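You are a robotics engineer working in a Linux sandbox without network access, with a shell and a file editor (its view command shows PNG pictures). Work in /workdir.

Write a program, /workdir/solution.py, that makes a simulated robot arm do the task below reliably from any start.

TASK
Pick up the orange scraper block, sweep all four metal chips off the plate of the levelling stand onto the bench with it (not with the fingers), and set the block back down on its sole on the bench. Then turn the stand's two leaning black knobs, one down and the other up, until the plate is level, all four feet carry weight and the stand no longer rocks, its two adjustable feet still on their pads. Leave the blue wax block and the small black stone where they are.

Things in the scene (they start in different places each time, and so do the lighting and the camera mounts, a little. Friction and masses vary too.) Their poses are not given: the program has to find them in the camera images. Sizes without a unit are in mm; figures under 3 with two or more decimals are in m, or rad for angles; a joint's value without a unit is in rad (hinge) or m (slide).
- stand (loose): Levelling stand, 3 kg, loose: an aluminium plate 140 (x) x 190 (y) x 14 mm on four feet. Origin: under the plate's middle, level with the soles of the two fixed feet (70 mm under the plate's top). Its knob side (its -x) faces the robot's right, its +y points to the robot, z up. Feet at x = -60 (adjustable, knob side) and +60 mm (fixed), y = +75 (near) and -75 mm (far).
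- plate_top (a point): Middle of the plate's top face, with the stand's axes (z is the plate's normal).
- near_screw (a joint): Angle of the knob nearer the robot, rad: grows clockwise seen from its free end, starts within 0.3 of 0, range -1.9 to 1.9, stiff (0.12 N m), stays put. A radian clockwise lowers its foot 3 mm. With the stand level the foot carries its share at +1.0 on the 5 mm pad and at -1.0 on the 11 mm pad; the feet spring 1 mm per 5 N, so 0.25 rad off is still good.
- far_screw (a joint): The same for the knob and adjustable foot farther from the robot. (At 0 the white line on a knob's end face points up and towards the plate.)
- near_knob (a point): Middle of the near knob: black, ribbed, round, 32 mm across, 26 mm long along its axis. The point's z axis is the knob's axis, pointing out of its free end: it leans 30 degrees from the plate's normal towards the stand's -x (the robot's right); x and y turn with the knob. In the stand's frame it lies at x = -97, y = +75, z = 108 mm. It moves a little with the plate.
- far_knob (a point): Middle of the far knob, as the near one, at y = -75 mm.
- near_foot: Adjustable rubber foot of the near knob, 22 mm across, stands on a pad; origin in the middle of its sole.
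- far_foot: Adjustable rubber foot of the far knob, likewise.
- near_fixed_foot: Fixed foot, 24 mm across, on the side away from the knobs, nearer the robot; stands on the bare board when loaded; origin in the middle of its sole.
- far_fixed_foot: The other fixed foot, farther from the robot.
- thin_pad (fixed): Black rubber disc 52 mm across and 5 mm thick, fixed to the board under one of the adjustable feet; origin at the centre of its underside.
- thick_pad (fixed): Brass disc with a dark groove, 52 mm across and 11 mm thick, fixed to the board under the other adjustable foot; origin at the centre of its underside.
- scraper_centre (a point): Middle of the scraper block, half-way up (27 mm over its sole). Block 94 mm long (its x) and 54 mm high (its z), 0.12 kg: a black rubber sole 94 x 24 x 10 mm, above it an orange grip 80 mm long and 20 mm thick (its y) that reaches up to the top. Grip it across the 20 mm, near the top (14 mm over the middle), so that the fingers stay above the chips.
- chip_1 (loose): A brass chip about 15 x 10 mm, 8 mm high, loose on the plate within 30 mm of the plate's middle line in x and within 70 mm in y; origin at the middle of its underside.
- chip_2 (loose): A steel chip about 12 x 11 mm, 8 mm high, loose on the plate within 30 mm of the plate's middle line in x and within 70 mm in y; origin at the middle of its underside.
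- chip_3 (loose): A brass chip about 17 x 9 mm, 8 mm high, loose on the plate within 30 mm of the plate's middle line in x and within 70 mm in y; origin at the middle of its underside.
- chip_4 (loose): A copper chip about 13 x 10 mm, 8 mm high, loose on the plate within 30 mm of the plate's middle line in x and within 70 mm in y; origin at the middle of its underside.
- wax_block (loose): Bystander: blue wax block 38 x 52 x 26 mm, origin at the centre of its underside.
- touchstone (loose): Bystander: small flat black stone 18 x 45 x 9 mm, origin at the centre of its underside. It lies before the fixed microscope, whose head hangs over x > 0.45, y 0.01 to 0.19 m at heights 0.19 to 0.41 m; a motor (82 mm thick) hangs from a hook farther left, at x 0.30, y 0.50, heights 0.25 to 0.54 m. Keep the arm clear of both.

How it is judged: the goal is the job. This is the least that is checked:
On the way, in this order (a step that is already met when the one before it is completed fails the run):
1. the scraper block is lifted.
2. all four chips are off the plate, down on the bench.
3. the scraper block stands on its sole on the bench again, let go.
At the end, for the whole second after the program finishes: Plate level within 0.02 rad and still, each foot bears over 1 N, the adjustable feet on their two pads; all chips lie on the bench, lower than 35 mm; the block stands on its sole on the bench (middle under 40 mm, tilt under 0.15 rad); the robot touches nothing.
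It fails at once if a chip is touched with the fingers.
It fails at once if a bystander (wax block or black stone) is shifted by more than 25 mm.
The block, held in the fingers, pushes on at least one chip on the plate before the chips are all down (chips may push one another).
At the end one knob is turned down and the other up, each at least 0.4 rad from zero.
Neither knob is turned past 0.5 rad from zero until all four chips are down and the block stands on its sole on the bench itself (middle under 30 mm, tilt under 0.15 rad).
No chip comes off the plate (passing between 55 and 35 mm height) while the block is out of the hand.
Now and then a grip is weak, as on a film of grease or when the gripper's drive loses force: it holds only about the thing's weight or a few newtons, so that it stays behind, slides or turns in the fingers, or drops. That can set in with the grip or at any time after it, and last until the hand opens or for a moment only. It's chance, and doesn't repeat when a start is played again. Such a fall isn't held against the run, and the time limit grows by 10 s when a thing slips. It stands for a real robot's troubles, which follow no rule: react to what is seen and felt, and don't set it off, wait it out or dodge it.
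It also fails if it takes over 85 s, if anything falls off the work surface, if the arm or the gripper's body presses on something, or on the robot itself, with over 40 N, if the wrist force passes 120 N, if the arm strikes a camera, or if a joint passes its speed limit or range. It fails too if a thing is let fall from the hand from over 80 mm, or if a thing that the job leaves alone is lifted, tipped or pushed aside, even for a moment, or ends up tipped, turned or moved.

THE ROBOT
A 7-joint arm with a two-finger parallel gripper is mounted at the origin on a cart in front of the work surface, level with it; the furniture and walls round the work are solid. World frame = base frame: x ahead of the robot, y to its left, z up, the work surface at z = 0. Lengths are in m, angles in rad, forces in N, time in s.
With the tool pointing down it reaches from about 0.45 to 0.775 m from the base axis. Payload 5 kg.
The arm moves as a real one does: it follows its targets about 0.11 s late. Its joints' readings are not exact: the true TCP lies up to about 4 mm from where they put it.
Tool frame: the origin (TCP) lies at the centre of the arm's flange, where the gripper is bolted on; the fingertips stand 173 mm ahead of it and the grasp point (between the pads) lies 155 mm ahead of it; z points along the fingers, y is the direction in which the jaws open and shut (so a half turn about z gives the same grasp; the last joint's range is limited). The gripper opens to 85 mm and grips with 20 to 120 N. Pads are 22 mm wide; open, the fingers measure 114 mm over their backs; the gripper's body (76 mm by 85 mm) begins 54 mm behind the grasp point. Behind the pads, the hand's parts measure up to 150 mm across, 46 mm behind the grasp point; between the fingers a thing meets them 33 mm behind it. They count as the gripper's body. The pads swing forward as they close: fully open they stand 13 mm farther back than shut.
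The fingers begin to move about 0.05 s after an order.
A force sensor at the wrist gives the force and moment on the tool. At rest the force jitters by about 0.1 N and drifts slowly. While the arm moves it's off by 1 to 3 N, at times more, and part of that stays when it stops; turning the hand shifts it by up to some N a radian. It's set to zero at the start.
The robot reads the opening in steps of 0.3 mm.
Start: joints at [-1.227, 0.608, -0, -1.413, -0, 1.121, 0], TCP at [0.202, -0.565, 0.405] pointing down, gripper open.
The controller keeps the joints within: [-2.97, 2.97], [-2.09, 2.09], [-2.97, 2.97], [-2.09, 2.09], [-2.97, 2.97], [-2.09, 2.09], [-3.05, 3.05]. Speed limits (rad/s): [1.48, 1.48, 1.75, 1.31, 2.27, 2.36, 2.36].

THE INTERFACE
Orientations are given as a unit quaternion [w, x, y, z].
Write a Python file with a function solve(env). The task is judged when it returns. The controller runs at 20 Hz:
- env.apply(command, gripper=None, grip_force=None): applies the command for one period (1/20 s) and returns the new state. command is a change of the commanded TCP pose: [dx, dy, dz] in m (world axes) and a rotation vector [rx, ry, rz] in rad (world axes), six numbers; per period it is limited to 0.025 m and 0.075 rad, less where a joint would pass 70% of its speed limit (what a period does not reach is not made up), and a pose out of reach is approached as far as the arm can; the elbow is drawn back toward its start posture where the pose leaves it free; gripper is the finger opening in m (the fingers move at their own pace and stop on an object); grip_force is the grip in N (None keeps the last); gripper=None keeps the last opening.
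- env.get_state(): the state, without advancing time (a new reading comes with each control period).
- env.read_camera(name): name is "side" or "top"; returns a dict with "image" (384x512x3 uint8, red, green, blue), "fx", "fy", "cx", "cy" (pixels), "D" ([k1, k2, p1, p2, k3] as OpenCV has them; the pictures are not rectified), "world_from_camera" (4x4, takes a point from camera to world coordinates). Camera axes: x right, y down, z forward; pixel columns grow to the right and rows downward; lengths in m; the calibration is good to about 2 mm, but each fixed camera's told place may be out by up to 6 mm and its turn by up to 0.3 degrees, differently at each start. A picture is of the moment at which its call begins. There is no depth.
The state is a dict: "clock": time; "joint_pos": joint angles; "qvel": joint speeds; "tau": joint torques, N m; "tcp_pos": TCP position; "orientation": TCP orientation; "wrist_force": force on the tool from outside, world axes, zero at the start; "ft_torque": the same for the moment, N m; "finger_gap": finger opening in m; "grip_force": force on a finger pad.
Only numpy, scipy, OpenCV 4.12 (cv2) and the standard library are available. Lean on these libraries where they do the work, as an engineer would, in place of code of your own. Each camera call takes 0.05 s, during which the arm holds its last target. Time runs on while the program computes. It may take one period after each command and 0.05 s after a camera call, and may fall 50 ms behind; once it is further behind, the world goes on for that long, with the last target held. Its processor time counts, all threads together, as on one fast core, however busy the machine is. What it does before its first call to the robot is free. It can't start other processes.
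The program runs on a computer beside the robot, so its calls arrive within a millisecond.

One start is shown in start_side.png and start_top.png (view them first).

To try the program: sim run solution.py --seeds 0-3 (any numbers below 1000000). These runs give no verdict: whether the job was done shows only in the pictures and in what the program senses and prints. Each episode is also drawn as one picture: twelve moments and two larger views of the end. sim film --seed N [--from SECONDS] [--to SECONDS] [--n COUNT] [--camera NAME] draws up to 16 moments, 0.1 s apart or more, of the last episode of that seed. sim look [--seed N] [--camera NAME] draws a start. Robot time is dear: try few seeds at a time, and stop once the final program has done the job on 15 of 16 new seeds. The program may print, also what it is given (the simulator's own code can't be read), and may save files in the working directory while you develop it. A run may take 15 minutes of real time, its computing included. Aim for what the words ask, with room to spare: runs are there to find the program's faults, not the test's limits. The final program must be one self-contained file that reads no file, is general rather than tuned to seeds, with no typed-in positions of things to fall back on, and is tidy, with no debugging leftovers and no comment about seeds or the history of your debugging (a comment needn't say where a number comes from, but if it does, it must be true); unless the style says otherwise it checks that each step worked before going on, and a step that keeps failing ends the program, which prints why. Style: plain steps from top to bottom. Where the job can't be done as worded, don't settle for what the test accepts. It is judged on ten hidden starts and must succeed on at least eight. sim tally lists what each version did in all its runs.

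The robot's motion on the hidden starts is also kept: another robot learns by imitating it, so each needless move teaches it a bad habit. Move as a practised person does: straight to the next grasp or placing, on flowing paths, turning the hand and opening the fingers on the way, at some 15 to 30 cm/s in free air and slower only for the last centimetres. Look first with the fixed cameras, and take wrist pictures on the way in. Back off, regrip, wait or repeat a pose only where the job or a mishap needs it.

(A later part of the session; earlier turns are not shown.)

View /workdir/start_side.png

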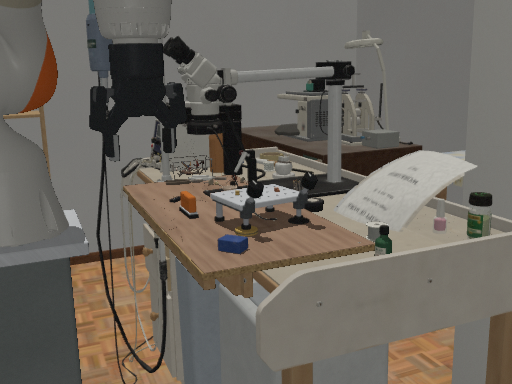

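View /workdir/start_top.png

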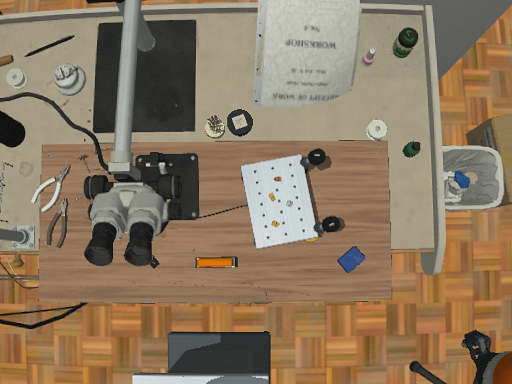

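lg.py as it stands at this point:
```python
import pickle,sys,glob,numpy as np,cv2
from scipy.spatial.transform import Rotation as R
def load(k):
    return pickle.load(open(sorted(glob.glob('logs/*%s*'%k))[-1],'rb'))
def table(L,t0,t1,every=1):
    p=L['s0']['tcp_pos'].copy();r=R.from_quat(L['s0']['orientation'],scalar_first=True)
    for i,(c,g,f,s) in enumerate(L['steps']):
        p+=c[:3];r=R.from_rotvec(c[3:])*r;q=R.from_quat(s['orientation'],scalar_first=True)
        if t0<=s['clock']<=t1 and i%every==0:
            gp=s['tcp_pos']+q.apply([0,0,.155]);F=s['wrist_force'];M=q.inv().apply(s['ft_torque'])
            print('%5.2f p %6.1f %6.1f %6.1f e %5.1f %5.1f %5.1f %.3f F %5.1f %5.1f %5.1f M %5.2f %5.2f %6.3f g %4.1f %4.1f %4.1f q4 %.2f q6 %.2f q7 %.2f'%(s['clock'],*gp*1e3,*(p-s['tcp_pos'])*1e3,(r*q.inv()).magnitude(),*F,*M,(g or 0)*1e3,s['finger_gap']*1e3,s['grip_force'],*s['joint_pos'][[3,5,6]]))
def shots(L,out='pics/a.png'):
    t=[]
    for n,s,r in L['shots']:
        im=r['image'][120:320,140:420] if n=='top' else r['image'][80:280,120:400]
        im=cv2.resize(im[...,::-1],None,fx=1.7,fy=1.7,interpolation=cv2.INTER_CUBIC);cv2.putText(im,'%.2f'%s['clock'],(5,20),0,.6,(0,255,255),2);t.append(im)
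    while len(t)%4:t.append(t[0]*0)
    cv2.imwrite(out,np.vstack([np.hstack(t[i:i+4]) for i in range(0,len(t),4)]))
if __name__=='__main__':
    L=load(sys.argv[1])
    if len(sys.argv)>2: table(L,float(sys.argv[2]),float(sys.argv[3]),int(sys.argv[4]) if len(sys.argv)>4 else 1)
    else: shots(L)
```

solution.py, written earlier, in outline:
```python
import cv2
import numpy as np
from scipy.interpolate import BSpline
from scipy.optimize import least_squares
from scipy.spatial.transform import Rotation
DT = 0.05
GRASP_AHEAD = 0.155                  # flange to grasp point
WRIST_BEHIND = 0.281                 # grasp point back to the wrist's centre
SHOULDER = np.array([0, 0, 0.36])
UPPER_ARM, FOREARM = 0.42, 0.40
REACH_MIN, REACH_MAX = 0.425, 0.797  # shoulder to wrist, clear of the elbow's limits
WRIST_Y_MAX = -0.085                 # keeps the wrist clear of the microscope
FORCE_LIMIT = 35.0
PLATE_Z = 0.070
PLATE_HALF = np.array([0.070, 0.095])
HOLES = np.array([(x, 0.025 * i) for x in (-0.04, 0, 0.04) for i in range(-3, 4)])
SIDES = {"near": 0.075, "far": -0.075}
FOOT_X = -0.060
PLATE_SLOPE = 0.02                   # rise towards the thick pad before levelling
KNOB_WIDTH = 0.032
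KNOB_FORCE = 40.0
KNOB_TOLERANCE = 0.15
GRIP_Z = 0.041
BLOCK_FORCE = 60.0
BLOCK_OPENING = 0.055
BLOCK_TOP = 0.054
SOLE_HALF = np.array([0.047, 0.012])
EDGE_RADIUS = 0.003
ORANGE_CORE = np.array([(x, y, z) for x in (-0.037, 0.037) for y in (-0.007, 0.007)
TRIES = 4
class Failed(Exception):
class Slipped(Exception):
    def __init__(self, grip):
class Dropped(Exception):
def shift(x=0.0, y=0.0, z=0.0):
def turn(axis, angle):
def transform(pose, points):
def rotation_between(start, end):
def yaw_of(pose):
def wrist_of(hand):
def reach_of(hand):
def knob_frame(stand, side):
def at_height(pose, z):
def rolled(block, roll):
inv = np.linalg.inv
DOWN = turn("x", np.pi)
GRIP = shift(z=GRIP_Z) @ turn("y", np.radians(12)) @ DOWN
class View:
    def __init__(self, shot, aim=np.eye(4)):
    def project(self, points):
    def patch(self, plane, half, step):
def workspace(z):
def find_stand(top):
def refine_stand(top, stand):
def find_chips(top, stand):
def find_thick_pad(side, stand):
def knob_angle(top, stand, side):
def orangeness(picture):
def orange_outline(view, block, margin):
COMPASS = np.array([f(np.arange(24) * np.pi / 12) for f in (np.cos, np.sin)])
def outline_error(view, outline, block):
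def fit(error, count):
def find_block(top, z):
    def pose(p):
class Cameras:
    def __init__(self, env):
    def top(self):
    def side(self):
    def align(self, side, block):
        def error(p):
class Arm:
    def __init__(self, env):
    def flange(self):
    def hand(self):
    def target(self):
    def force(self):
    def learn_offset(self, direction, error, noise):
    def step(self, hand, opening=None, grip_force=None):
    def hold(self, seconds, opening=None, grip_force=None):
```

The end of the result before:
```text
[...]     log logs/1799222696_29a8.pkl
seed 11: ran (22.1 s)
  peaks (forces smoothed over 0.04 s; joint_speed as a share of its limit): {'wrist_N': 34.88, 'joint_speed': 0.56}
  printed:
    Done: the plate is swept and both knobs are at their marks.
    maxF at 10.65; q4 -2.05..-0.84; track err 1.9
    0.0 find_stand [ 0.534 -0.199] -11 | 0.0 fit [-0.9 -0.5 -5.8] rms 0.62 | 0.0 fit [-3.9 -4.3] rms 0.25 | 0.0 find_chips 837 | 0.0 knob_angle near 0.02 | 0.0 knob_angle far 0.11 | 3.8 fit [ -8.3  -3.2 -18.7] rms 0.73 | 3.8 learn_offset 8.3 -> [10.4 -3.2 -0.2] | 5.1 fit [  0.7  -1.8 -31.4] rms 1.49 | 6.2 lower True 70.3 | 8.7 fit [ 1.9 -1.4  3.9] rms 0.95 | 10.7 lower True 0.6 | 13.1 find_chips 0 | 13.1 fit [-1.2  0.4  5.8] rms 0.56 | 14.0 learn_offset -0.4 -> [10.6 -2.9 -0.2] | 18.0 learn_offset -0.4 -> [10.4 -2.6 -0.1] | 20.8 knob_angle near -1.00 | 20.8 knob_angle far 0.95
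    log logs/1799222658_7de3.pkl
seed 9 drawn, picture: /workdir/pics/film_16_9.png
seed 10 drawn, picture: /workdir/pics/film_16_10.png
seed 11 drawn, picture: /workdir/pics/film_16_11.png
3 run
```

```bash
cd /workdir; cat > ov.py <<'E'
from lg import *
from solution import *
import solution as S
def tiles(k,lim=6):
    L=load(k);top=View(L['shots'][0][2]);side=View(L['shots'][1][2]);c=Cameras(None)
    b,_=find_block(top,0);c.align(side,b);out=[]
    for n,st,r in [x for x in L['shots'] if x[0]=='side'][:lim]:
        v=View(r,c.aim);T=shift(*st['tcp_pos']);T[:3,:3]=Rotation.from_quat(st['orientation'],scalar_first=True).as_matrix()
        B=T@shift(z=.155)@inv(GRIP) if st['clock']>1 else b
        o=orange_outline(v,shift(z=-.008)@B,14);ce=v.project(transform(B,[0,0,.03])).astype(int)-30
        im=cv2.resize(v.image[ce[1]:ce[1]+60,ce[0]:ce[0]+60,::-1],None,fx=5,fy=5,interpolation=cv2.INTER_NEAREST)
        if o is not None: cv2.polylines(im,[((o-ce+.5)*5).astype('i4')],True,(0,255,0))
        out.append(im)
    while len(out)<lim: out.append(out[0]*0)
    return np.hstack(out)
if __name__=='__main__': cv2.imwrite('pics/b.png',np.vstack([tiles(k,7) for k in sys.argv[1:]]))
E
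python3 ov.py 9edb 29a8 7de3 fc3a; python3 lg.py 29a8; python3 lg.py 29a8 19.4 20.3;  python3 lg.py 7de3 10 11; python3 lg.py 7de3 5.6 8.8
```

View /workdir/pics/b.png

View /workdir/pics/a.png

```text
19.40 p  403.3  -30.9   45.9 e   0.0  -0.0  -1.0 0.000 F  -0.0  -0.3  -1.0 M  0.02  0.28 -0.022 g  0.0 19.2 60.3 q4 -2.03 q6 0.54 q7 0.94
19.45 p  403.3  -30.9   45.4 e   0.0   0.0  -1.0 0.000 F   0.1  -0.2  -0.8 M  0.01  0.29  0.002 g  0.0 19.2 60.3 q4 -2.03 q6 0.54 q7 0.94
19.50 p  403.3  -30.8   44.9 e   0.0  -0.0  -1.0 0.000 F   0.1  -0.3  -1.0 M  0.01  0.27 -0.015 g  0.0 19.2 60.3 q4 -2.03 q6 0.54 q7 0.94
19.55 p  403.3  -30.8   44.4 e   0.0  -0.0  -1.0 0.000 F  -0.1  -0.4  -1.1 M  0.01  0.27 -0.016 g  0.0 19.2 60.3 q4 -2.03 q6 0.54 q7 0.94
19.60 p  403.3  -30.9   43.9 e   0.0   0.0  -1.0 0.000 F  -0.1  -0.2  -1.3 M  0.00  0.29  0.000 g  0.0 19.2 60.3 q4 -2.03 q6 0.53 q7 0.93
19.65 p  403.3  -30.9   43.4 e   0.0   0.0  -1.0 0.000 F  -0.2  -0.1  -1.1 M  0.01  0.29 -0.011 g  0.0 19.2 60.3 q4 -2.03 q6 0.53 q7 0.93
19.70 p  403.3  -30.9   42.9 e   0.0   0.0  -1.0 0.000 F  -0.1   0.0  -1.0 M  0.01  0.28 -0.006 g  0.0 19.2 60.3 q4 -2.03 q6 0.53 q7 0.93
19.75 p  403.3  -30.9   42.4 e   0.0  -0.0  -1.0 0.000 F  -0.2  -0.2  -1.4 M  0.03  0.30 -0.015 g  0.0 19.2 60.3 q4 -2.03 q6 0.53 q7 0.93
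19.80 p  403.3  -30.9   41.9 e   0.0   0.0  -1.0 0.000 F  -0.4  -0.2  -1.2 M  0.01  0.28 -0.009 g  0.0 19.2 60.3 q4 -2.03 q6 0.53 q7 0.93
19.85 p  403.3  -30.9   41.4 e   0.0   0.0  -1.0 0.000 F  -0.2  -0.2  -0.8 M  0.01  0.30 -0.014 g  0.0 19.2 60.3 q4 -2.03 q6 0.53 q7 0.93
19.90 p  403.3  -30.7   41.0 e   0.0  -0.1  -1.1 0.000 F  -4.3   2.1  29.2 M -0.55 -1.10  0.006 g  0.0 19.2 64.4 q4 -2.03 q6 0.53 q7 0.93
19.95 p  403.3  -30.7   40.9 e  -0.0  -0.1   0.1 0.001 F  -8.0  -1.1  55.4 M -1.61 -1.88  0.035 g  0.0 19.2 68.0 q4 -2.03 q6 0.53 q7 0.93
20.00 p  403.3  -30.7   41.0 e  -0.0  -0.1  -0.0 0.001 F  -5.7   1.0  27.7 M -0.95 -1.03  0.025 g 55.0 19.2 64.6 q4 -2.03 q6 0.53 q7 0.93
20.05 p  403.4  -30.8   41.0 e  -0.0  -0.1   0.0 0.000 F  -0.4  -0.6  -0.2 M  0.02  0.24 -0.005 g 55.0 25.1  0.0 q4 -2.03 q6 0.53 q7 0.93
20.10 p  403.4  -30.8   41.0 e  -0.0  -0.0   0.0 0.000 F  -0.1  -0.3   0.0 M  0.00  0.22 -0.003 g 55.0 32.5  0.0 q4 -2.03 q6 0.53 q7 0.93
20.15 p  403.4  -30.8   41.0 e  -0.0  -0.0   0.0 0.000 F  -0.2  -0.2   0.2 M  0.00  0.22 -0.005 g 55.0 39.8  0.0 q4 -2.03 q6 0.53 q7 0.93
20.20 p  403.4  -30.9   41.0 e  -0.0   0.0   0.0 0.000 F   0.1  -0.2   0.1 M  0.01  0.20 -0.000 g 55.0 47.5  0.0 q4 -2.03 q6 0.53 q7 0.93
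20.25 p  403.3  -30.9   41.0 e   0.0  -0.0   0.5 0.000 F  -0.1  -0.2   0.1 M -0.00  0.23 -0.008 g 55.0 54.1  0.0 q4 -2.03 q6 0.53 q7 0.93
20.30 p  403.3  -30.9   41.3 e   0.0   0.0   2.2 0.000 F  -0.2   0.0  -0.7 M  0.01  0.22  0.007 g 55.0 55.1  0.0 q4 -2.03 q6 0.53 q7 0.93
10.00 p  407.9  -35.8   47.8 e   0.1  -0.0  -1.4 0.000 F  -0.0   0.0  -1.6 M  0.01  0.29  0.001 g  0.0 19.2 67.2 q4 -2.01 q6 0.55 q7 0.96
10.05 p  408.0  -35.9   47.1 e   0.0   0.0  -1.2 0.000 F   0.0  -0.2  -1.3 M  0.00  0.28 -0.005 g  0.0 19.2 67.2 q4 -2.01 q6 0.55 q7 0.96
10.10 p  408.0  -35.9   46.5 e   0.0   0.0  -1.1 0.000 F   0.3   0.2  -1.0 M  0.01  0.29  0.008 g  0.0 19.2 67.2 q4 -2.01 q6 0.55 q7 0.96
10.15 p  408.0  -35.9   46.0 e   0.0  -0.0  -1.1 0.000 F   0.2  -0.1  -0.8 M  0.01  0.27 -0.012 g  0.0 19.2 67.2 q4 -2.01 q6 0.55 q7 0.96
10.20 p  408.0  -35.9   45.5 e   0.0   0.0  -1.1 0.000 F   0.2  -0.5  -0.9 M  0.02  0.29  0.016 g  0.0 19.2 67.2 q4 -2.01 q6 0.55 q7 0.96
10.25 p  408.0  -35.9   45.0 e   0.0  -0.0  -1.0 0.000 F   0.1  -0.4  -0.8 M  0.01  0.29 -0.008 g  0.0 19.2 67.2 q4 -2.01 q6 0.55 q7 0.95
10.30 p  408.0  -35.9   44.4 e   0.0   0.0  -1.0 0.000 F   0.3  -0.4  -0.8 M  0.02  0.29  0.004 g  0.0 19.2 67.2 q4 -2.01 q6 0.55 q7 0.95
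10.35 p  408.0  -35.9   43.9 e   0.0   0.0  -1.0 0.000 F   0.3  -0.1  -1.0 M  0.00  0.29 -0.001 g  0.0 19.2 67.2 q4 -2.01 q6 0.55 q7 0.95
10.40 p  408.0  -35.9   43.5 e   0.0   0.0  -1.0 0.000 F   0.2  -0.2  -1.0 M  0.02  0.27 -0.008 g  0.0 19.2 67.2 q4 -2.01 q6 0.54 q7 0.95
10.45 p  408.0  -35.9   43.0 e   0.0   0.0  -1.0 0.000 F   0.1   0.0  -1.2 M  0.02  0.29  0.001 g  0.0 19.2 67.2 q4 -2.01 q6 0.54 q7 0.95
10.50 p  408.0  -35.9   42.4 e   0.0   0.0  -1.0 0.000 F   0.3  -0.1  -1.2 M  0.01  0.28  0.015 g  0.0 19.2 67.2 q4 -2.01 q6 0.54 q7 0.95
10.55 p  408.0  -35.9   42.0 e   0.0   0.0  -1.0 0.000 F   0.2  -0.1  -1.2 M -0.00  0.28  0.009 g  0.0 19.2 67.2 q4 -2.01 q6 0.54 q7 0.95
10.60 p  408.0  -35.8   41.5 e   0.0  -0.1  -1.1 0.000 F  -2.1   4.3  15.2 M -0.08 -1.03  0.006 g  0.0 19.2 69.1 q4 -2.01 q6 0.54 q7 0.95
10.65 p  408.0  -35.7   41.3 e  -0.0  -0.1   0.2 0.001 F  -6.4   0.1  45.2 M -1.26 -1.56  0.036 g  0.0 19.2 73.5 q4 -2.01 q6 0.54 q7 0.95
10.70 p  408.0  -35.7   41.4 e  -0.0  -0.1   0.1 0.001 F  -4.1   1.7  20.8 M -0.69 -0.79  0.051 g 55.0 19.2 70.5 q4 -2.01 q6 0.54 q7 0.94
10.75 p  408.1  -35.8   41.4 e  -0.0  -0.0   0.1 0.000 F   0.1  -0.4   0.1 M -0.00  0.24  0.004 g 55.0 25.1  0.0 q4 -2.01 q6 0.54 q7 0.94
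10.80 p  408.1  -35.9   41.5 e  -0.0   0.0   0.0 0.000 F  -0.0  -0.3   0.2 M  0.02  0.23 -0.013 g 55.0 32.5  0.0 q4 -2.01 q6 0.54 q7 0.94
10.85 p  408.1  -35.8   41.5 e  -0.0  -0.0   0.0 0.000 F   0.0  -0.5   0.2 M  0.02  0.23  0.003 g 55.0 39.8  0.0 q4 -2.01 q6 0.54 q7 0.94
10.90 p  408.0  -35.9   41.5 e  -0.0   0.0  -0.0 0.000 F   0.1  -0.4   0.1 M -0.00  0.24 -0.010 g 55.0 47.1  0.0 q4 -2.01 q6 0.54 q7 0.94
10.95 p  408.0  -35.9   41.5 e   0.0   0.0   0.5 0.000 F   0.1  -0.5   0.1 M  0.01  0.23  0.005 g 55.0 54.1  0.0 q4 -2.01 q6 0.54 q7 0.94
11.00 p  408.0  -35.9   41.7 e   0.0   0.0   2.2 0.000 F   0.1  -0.3  -0.5 M  0.01  0.23  0.001 g 55.2 55.1  0.0 q4 -2.01 q6 0.54 q7 0.94
 5.60 p  625.6 -216.0  122.8 e   0.2  -0.2  -6.4 0.000 F  -0.3  -0.4  -2.2 M  0.05  0.29  0.003 g  0.0 19.2 63.0 q4 -1.19 q6 1.08 q7 1.29
 5.65 p  625.6 -216.1  119.3 e   0.1  -0.1  -3.9 0.000 F  -0.1   0.1  -2.7 M  0.03  0.30 -0.000 g  0.0 19.2 63.0 q4 -1.19 q6 1.08 q7 1.29
 5.70 p  625.7 -216.2  117.2 e   0.1  -0.0  -2.0 0.000 F  -0.5  -0.8  -2.2 M  0.02  0.30 -0.010 g  0.0 19.2 63.0 q4 -1.19 q6 1.08 q7 1.29
 5.75 p  625.7 -216.2  116.0 e   0.1  -0.0  -1.3 0.000 F  -0.3  -0.5  -1.4 M  0.03  0.28  0.008 g  0.0 19.2 63.0 q4 -1.19 q6 1.07 q7 1.29
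 5.80 p  625.7 -216.2  115.3 e   0.0  -0.0  -1.1 0.000 F  -0.1  -0.5  -1.2 M  0.04  0.29  0.011 g  0.0 19.2 63.0 q4 -1.19 q6 1.07 q7 1.29
 5.85 p  625.8 -216.2  114.8 e   0.0  -0.0  -1.0 0.000 F  -0.2  -0.5  -1.0 M  0.04  0.27 -0.010 g  0.0 19.2 63.0 q4 -1.19 q6 1.07 q7 1.29
 5.90 p  625.8 -216.2  114.2 e   0.0  -0.0  -1.0 0.000 F  -0.1  -0.4  -0.9 M  0.04  0.27  0.001 g  0.0 19.2 63.0 q4 -1.19 q6 1.07 q7 1.29
 5.95 p  625.8 -216.2  113.7 e   0.0  -0.0  -1.0 0.000 F   0.0  -0.3  -1.1 M  0.04  0.27 -0.004 g  0.0 19.2 63.0 q4 -1.19 q6 1.07 q7 1.29
 6.00 p  625.8 -216.3  113.2 e   0.0   0.0  -1.0 0.000 F  -0.2  -0.2  -1.0 M  0.03  0.28 -0.004 g  0.0 19.2 63.0 q4 -1.19 q6 1.07 q7 1.29
 6.05 p  625.8 -216.3  112.7 e   0.0   0.0  -1.0 0.000 F  -0.2  -0.2  -1.0 M  0.04  0.28  0.006 g  0.0 19.2 63.0 q4 -1.19 q6 1.07 q7 1.29
 6.10 p  625.8 -216.3  112.2 e   0.0   0.0  -1.0 0.000 F  -0.5  -0.3  -0.9 M  0.04  0.29 -0.003 g  0.0 19.2 63.0 q4 -1.19 q6 1.07 q7 1.29
 6.15 p  625.8 -216.3  111.7 e   0.0   0.0  -1.0 0.000 F  -0.2  -0.0  -0.8 M  0.04  0.29  0.004 g  0.0 19.2 63.0 q4 -1.19 q6 1.07 q7 1.29
 6.20 p  625.8 -216.3  111.3 e   0.0   0.0  -1.1 0.000 F  -1.2  -1.7   5.3 M -0.10  0.14 -0.024 g  0.0 19.2 63.7 q4 -1.19 q6 1.07 q7 1.29
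 6.25 p  625.9 -216.4  111.0 e  -0.0   0.1   0.2 0.000 F  -1.5  -2.8   9.5 M -0.24 -0.02 -0.040 g  0.0 19.2 64.5 q4 -1.19 q6 1.07 q7 1.29
 6.30 p  625.9 -216.4  111.1 e   0.1   0.1   0.2 0.000 F  -1.4  -1.3   5.8 M -0.23 -0.03 -0.032 g  0.0 19.2 64.0 q4 -1.19 q6 1.07 q7 1.29
 6.35 p  625.9 -216.4  111.3 e   0.7  -0.2   0.3 0.000 F  -1.9  -0.7   2.7 M -0.32  0.09 -0.049 g  0.0 19.2 63.6 q4 -1.19 q6 1.07 q7 1.29
 6.40 p  626.2 -216.5  111.4 e   1.9  -0.8   0.6 0.000 F  -1.5   0.2   0.3 M -0.20  0.11 -0.030 g  0.0 19.2 63.4 q4 -1.19 q6 1.07 q7 1.29
 6.45 p  627.0 -216.8  111.6 e   3.2  -1.7   1.2 0.000 F  -1.1   0.1  -1.3 M -0.01  0.27 -0.001 g  0.0 19.2 63.1 q4 -1.19 q6 1.07 q7 1.29
 6.50 p  628.2 -217.5  112.1 e  -1.5  -0.7   1.0 0.000 F   0.8  -0.3  -1.4 M  0.13  0.29  0.000 g  0.0 19.2 63.1 q4 -1.18 q6 1.07 q7 1.29
 6.55 p  627.9 -217.9  112.5 e  -6.0   0.7   0.4 0.000 F   1.5  -0.3  -0.8 M  0.15  0.28 -0.005 g  0.0 19.2 63.1 q4 -1.18 q6 1.07 q7 1.29
 6.60 p  625.5 -217.7  112.7 e  -9.1   1.6   0.1 0.000 F   1.1  -0.2  -1.0 M  0.15  0.28  0.020 g  0.0 19.2 63.1 q4 -1.19 q6 1.07 q7 1.28
 6.65 p  621.4 -217.0  112.8 e -11.3   2.1   0.0 0.000 F   1.0  -0.1  -1.1 M  0.12  0.29  0.009 g  0.0 19.2 63.0 q4 -1.21 q6 1.06 q7 1.28
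 6.70 p  616.2 -216.1  112.7 e -12.5   2.4  -0.0 0.000 F   0.7  -0.0  -2.0 M  0.09  0.27  0.007 g  0.0 19.2 63.0 q4 -1.23 q6 1.05 q7 1.28
 6.75 p  610.4 -215.0  112.7 e -13.1   2.6  -0.1 0.000 F   0.1   0.1  -0.4 M  0.08  0.27 -0.000 g  0.0 19.2 63.0 q4 -1.25 q6 1.04 q7 1.27
 6.80 p  604.2 -213.8  112.6 e -13.4   2.7  -0.1 0.000 F   0.3  -0.2  -2.0 M  0.07  0.28  0.002 g  0.0 19.2 63.0 q4 -1.28 q6 1.03 q7 1.27
 6.85 p  597.8 -212.5  112.6 e -13.6   2.7  -0.1 0.000 F  -0.1   0.1  -1.0 M  0.06  0.28  0.008 g  0.0 19.2 63.0 q4 -1.30 q6 1.01 q7 1.27
 6.90 p  591.4 -211.2  112.5 e -13.6   2.7  -0.1 0.000 F   0.5  -0.7  -0.6 M  0.06  0.29 -0.015 g  0.0 19.2 63.0 q4 -1.33 q6 1.00 q7 1.26
 6.95 p  584.9 -210.0  112.5 e -13.7   2.7  -0.1 0.000 F   0.5  -0.4  -1.0 M  0.07  0.27  0.002 g  0.0 19.2 63.0 q4 -1.36 q6 0.99 q7 1.26
 7.00 p  578.4 -208.7  112.4 e -13.7   2.7  -0.1 0.000 F   0.1   0.1  -0.8 M  0.09  0.24  0.006 g  0.0 19.2 63.0 q4 -1.38 q6 0.98 q7 1.25
 7.05 p  571.9 -207.4  112.4 e -13.8   2.8  -0.1 0.000 F   0.7  -0.3   0.4 M  0.27  0.16  0.010 g  0.0 19.2 63.2 q4 -1.40 q6 0.97 q7 1.25
 7.10 p  565.4 -206.2  112.4 e -13.8   2.8  -0.1 0.000 F   0.6  -0.7   1.2 M  0.37  0.07  0.038 g  0.0 19.2 63.3 q4 -1.43 q6 0.95 q7 1.24
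 7.15 p  558.9 -204.9  112.4 e -13.9   2.8  -0.1 0.000 F   1.6  -0.1   2.0 M  0.48 -0.00  0.044 g  0.0 19.2 63.4 q4 -1.45 q6 0.94 q7 1.24
 7.20 p  552.4 -203.6  112.4 e -13.9   2.8  -0.1 0.001 F   1.7  -0.5   2.0 M  0.53 -0.02  0.039 g  0.0 19.2 63.4 q4 -1.48 q6 0.93 q7 1.23
 7.25 p  545.9 -202.3  112.5 e -13.9   2.8  -0.1 0.001 F   2.3  -0.1   2.4 M  0.55 -0.03  0.050 g  0.0 19.2 63.4 q4 -1.50 q6 0.92 q7 1.23
 7.30 p  539.3 -201.0  112.5 e -13.8   2.8  -0.1 0.001 F   1.6  -1.0   2.1 M  0.54 -0.05  0.051 g  0.0 19.2 63.4 q4 -1.52 q6 0.91 q7 1.22
 7.35 p  532.8 -199.8  112.6 e -13.7   2.7  -0.1 0.001 F   1.7  -0.4   1.3 M  0.55 -0.03  0.062 g  0.0 19.2 63.4 q4 -1.55 q6 0.90 q7 1.22
 7.40 p  526.3 -198.5  112.6 e -13.4   2.7  -0.1 0.001 F   1.5  -0.2   1.9 M  0.53 -0.05  0.048 g  0.0 19.2 63.4 q4 -1.57 q6 0.89 q7 1.21
 7.45 p  520.0 -197.2  112.6 e -13.1   2.6  -0.1 0.001 F   1.4  -0.1   2.4 M  0.54 -0.06  0.045 g  0.0 19.2 63.4 q4 -1.59 q6 0.88 q7 1.21
 7.50 p  513.8 -196.0  112.7 e -12.6   2.5  -0.1 0.001 F   1.2  -0.0   2.1 M  0.52 -0.03  0.042 g  0.0 19.2 63.4 q4 -1.61 q6 0.87 q7 1.20
 7.55 p  507.8 -194.8  112.7 e -12.1   2.4  -0.1 0.001 F   1.0  -0.5   2.4 M  0.53 -0.05  0.050 g  0.0 19.2 63.4 q4 -1.63 q6 0.86 q7 1.20
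 7.60 p  502.1 -193.7  112.7 e -11.4   2.3  -0.1 0.001 F   1.3  -0.6   2.1 M  0.51 -0.03  0.024 g  0.0 19.2 63.4 q4 -1.65 q6 0.85 q7 1.19
 7.65 p  496.7 -192.6  112.7 e -10.7   2.2  -0.1 0.001 F   1.7  -0.1   2.5 M  0.50 -0.01  0.029 g  0.0 19.2 63.4 q4 -1.67 q6 0.84 q7 1.19
 7.70 p  491.6 -191.6  112.8 e  -9.9   2.0  -0.1 0.001 F   1.3  -0.3   2.8 M  0.49 -0.01  0.026 g  0.0 19.2 63.4 q4 -1.68 q6 0.84 q7 1.19
 7.75 p  486.8 -190.7  112.8 e  -9.1   1.9  -0.1 0.001 F   1.5  -0.6   2.6 M  0.48 -0.02  0.026 g  0.0 19.2 63.4 q4 -1.70 q6 0.83 q7 1.18
 7.80 p  482.5 -189.8  112.8 e  -8.3   1.7  -0.1 0.001 F   1.5  -0.3   2.5 M  0.48 -0.01  0.032 g  0.0 19.2 63.4 q4 -1.71 q6 0.82 q7 1.18
 7.85 p  478.5 -189.0  112.8 e  -7.4   1.5  -0.1 0.001 F   1.3  -0.3   2.3 M  0.48 -0.00  0.015 g  0.0 19.2 63.4 q4 -1.72 q6 0.82 q7 1.17
 7.90 p  474.9 -188.3  112.8 e  -6.6   1.4  -0.2 0.001 F   0.7  -0.7   2.2 M  0.48  0.00  0.021 g  0.0 19.2 63.4 q4 -1.73 q6 0.81 q7 1.17
 7.95 p  471.8 -187.7  112.8 e  -5.7   1.2  -0.2 0.001 F   0.8   0.1   2.4 M  0.47 -0.01  0.029 g  0.0 19.2 63.4 q4 -1.74 q6 0.81 q7 1.17
 8.00 p  469.1 -187.2  112.7 e  -4.9   1.0  -0.2 0.001 F   1.4  -0.6   2.7 M  0.50  0.11 -0.003 g  0.0 19.2 64.6 q4 -1.75 q6 0.80 q7 1.17
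 8.05 p  466.7 -186.7  112.7 e  -4.1   0.9  -0.2 0.001 F   1.4  -0.9   2.5 M  0.56  0.14 -0.017 g  0.0 19.2 66.0 q4 -1.76 q6 0.80 q7 1.16
 8.10 p  464.8 -186.3  112.7 e  -3.3   0.7  -0.2 0.001 F   1.9  -0.6   3.0 M  0.60  0.12 -0.027 g  0.0 19.2 67.1 q4 -1.77 q6 0.80 q7 1.16
 8.15 p  463.2 -186.0  112.7 e  -2.6   0.6  -0.3 0.001 F   2.3  -0.6   2.7 M  0.62  0.11 -0.025 g  0.0 19.2 67.8 q4 -1.77 q6 0.79 q7 1.16
 8.20 p  462.0 -185.7  112.6 e  -2.0   0.5  -0.3 0.001 F   2.1  -0.6   3.1 M  0.63  0.11 -0.018 g  0.0 19.2 67.9 q4 -1.77 q6 0.79 q7 1.16
 8.25 p  461.1 -185.6  112.6 e  -1.4   0.4  -0.3 0.001 F   1.9  -0.8   3.1 M  0.63  0.12 -0.031 g  0.0 19.2 67.9 q4 -1.78 q6 0.79 q7 1.16
 8.30 p  460.5 -185.5  112.6 e  -1.0   0.3  -0.3 0.001 F   2.0  -0.9   3.5 M  0.68  0.12 -0.024 g  0.0 19.2 67.9 q4 -1.78 q6 0.79 q7 1.16
 8.35 p  460.1 -185.3  112.5 e  -0.6   0.2  -0.3 0.001 F   2.3  -0.8   3.2 M  0.67  0.11 -0.034 g  0.0 19.2 68.0 q4 -1.78 q6 0.79 q7 1.16
 8.40 p  459.8 -185.3  112.4 e  -0.4   0.1  -0.3 0.001 F   2.3  -0.8   3.5 M  0.69  0.12 -0.033 g  0.0 19.2 68.0 q4 -1.78 q6 0.79 q7 1.16
 8.45 p  459.7 -185.2  112.4 e  -0.3   0.1   0.2 0.001 F   2.2  -0.9   3.4 M  0.69  0.14 -0.026 g  0.0 19.2 68.0 q4 -1.78 q6 0.79 q7 1.16
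 8.50 p  459.6 -185.2  112.6 e  -0.2   0.1   2.0 0.001 F   2.0  -0.9   1.7 M  0.56  0.19 -0.012 g  0.0 19.2 67.8 q4 -1.78 q6 0.79 q7 1.16
 8.55 p  459.5 -185.1  113.4 e  -0.3   0.7   5.1 0.003 F   0.4  -1.0  -1.1 M  0.20  0.26  0.016 g  0.0 19.2 67.4 q4 -1.78 q6 0.79 q7 1.16
 8.60 p  459.1 -184.7  115.5 e  -0.6   2.7   8.9 0.010 F  -0.3  -1.3  -3.1 M  0.03  0.33 -0.007 g  0.0 19.2 67.2 q4 -1.78 q6 0.80 q7 1.16
 8.65 p  458.7 -183.5  119.4 e  -1.6   6.8  11.6 0.025 F   0.3  -1.9  -2.1 M  0.06  0.40  0.002 g  0.0 19.2 67.2 q4 -1.78 q6 0.80 q7 1.16
 8.70 p  457.7 -180.6  124.6 e  -2.9  12.0  11.7 0.043 F   0.4  -2.6  -1.2 M  0.09  0.41  0.018 g  0.0 19.2 67.2 q4 -1.79 q6 0.81 q7 1.15
 8.80 p  454.8 -171.3  133.8 e  -3.2  12.5   6.4 0.045 F   0.3  -2.0  -0.2 M  0.06  0.35  0.018 g  0.0 19.2 67.2 q4 -1.80 q6 0.82 q7 1.14
```

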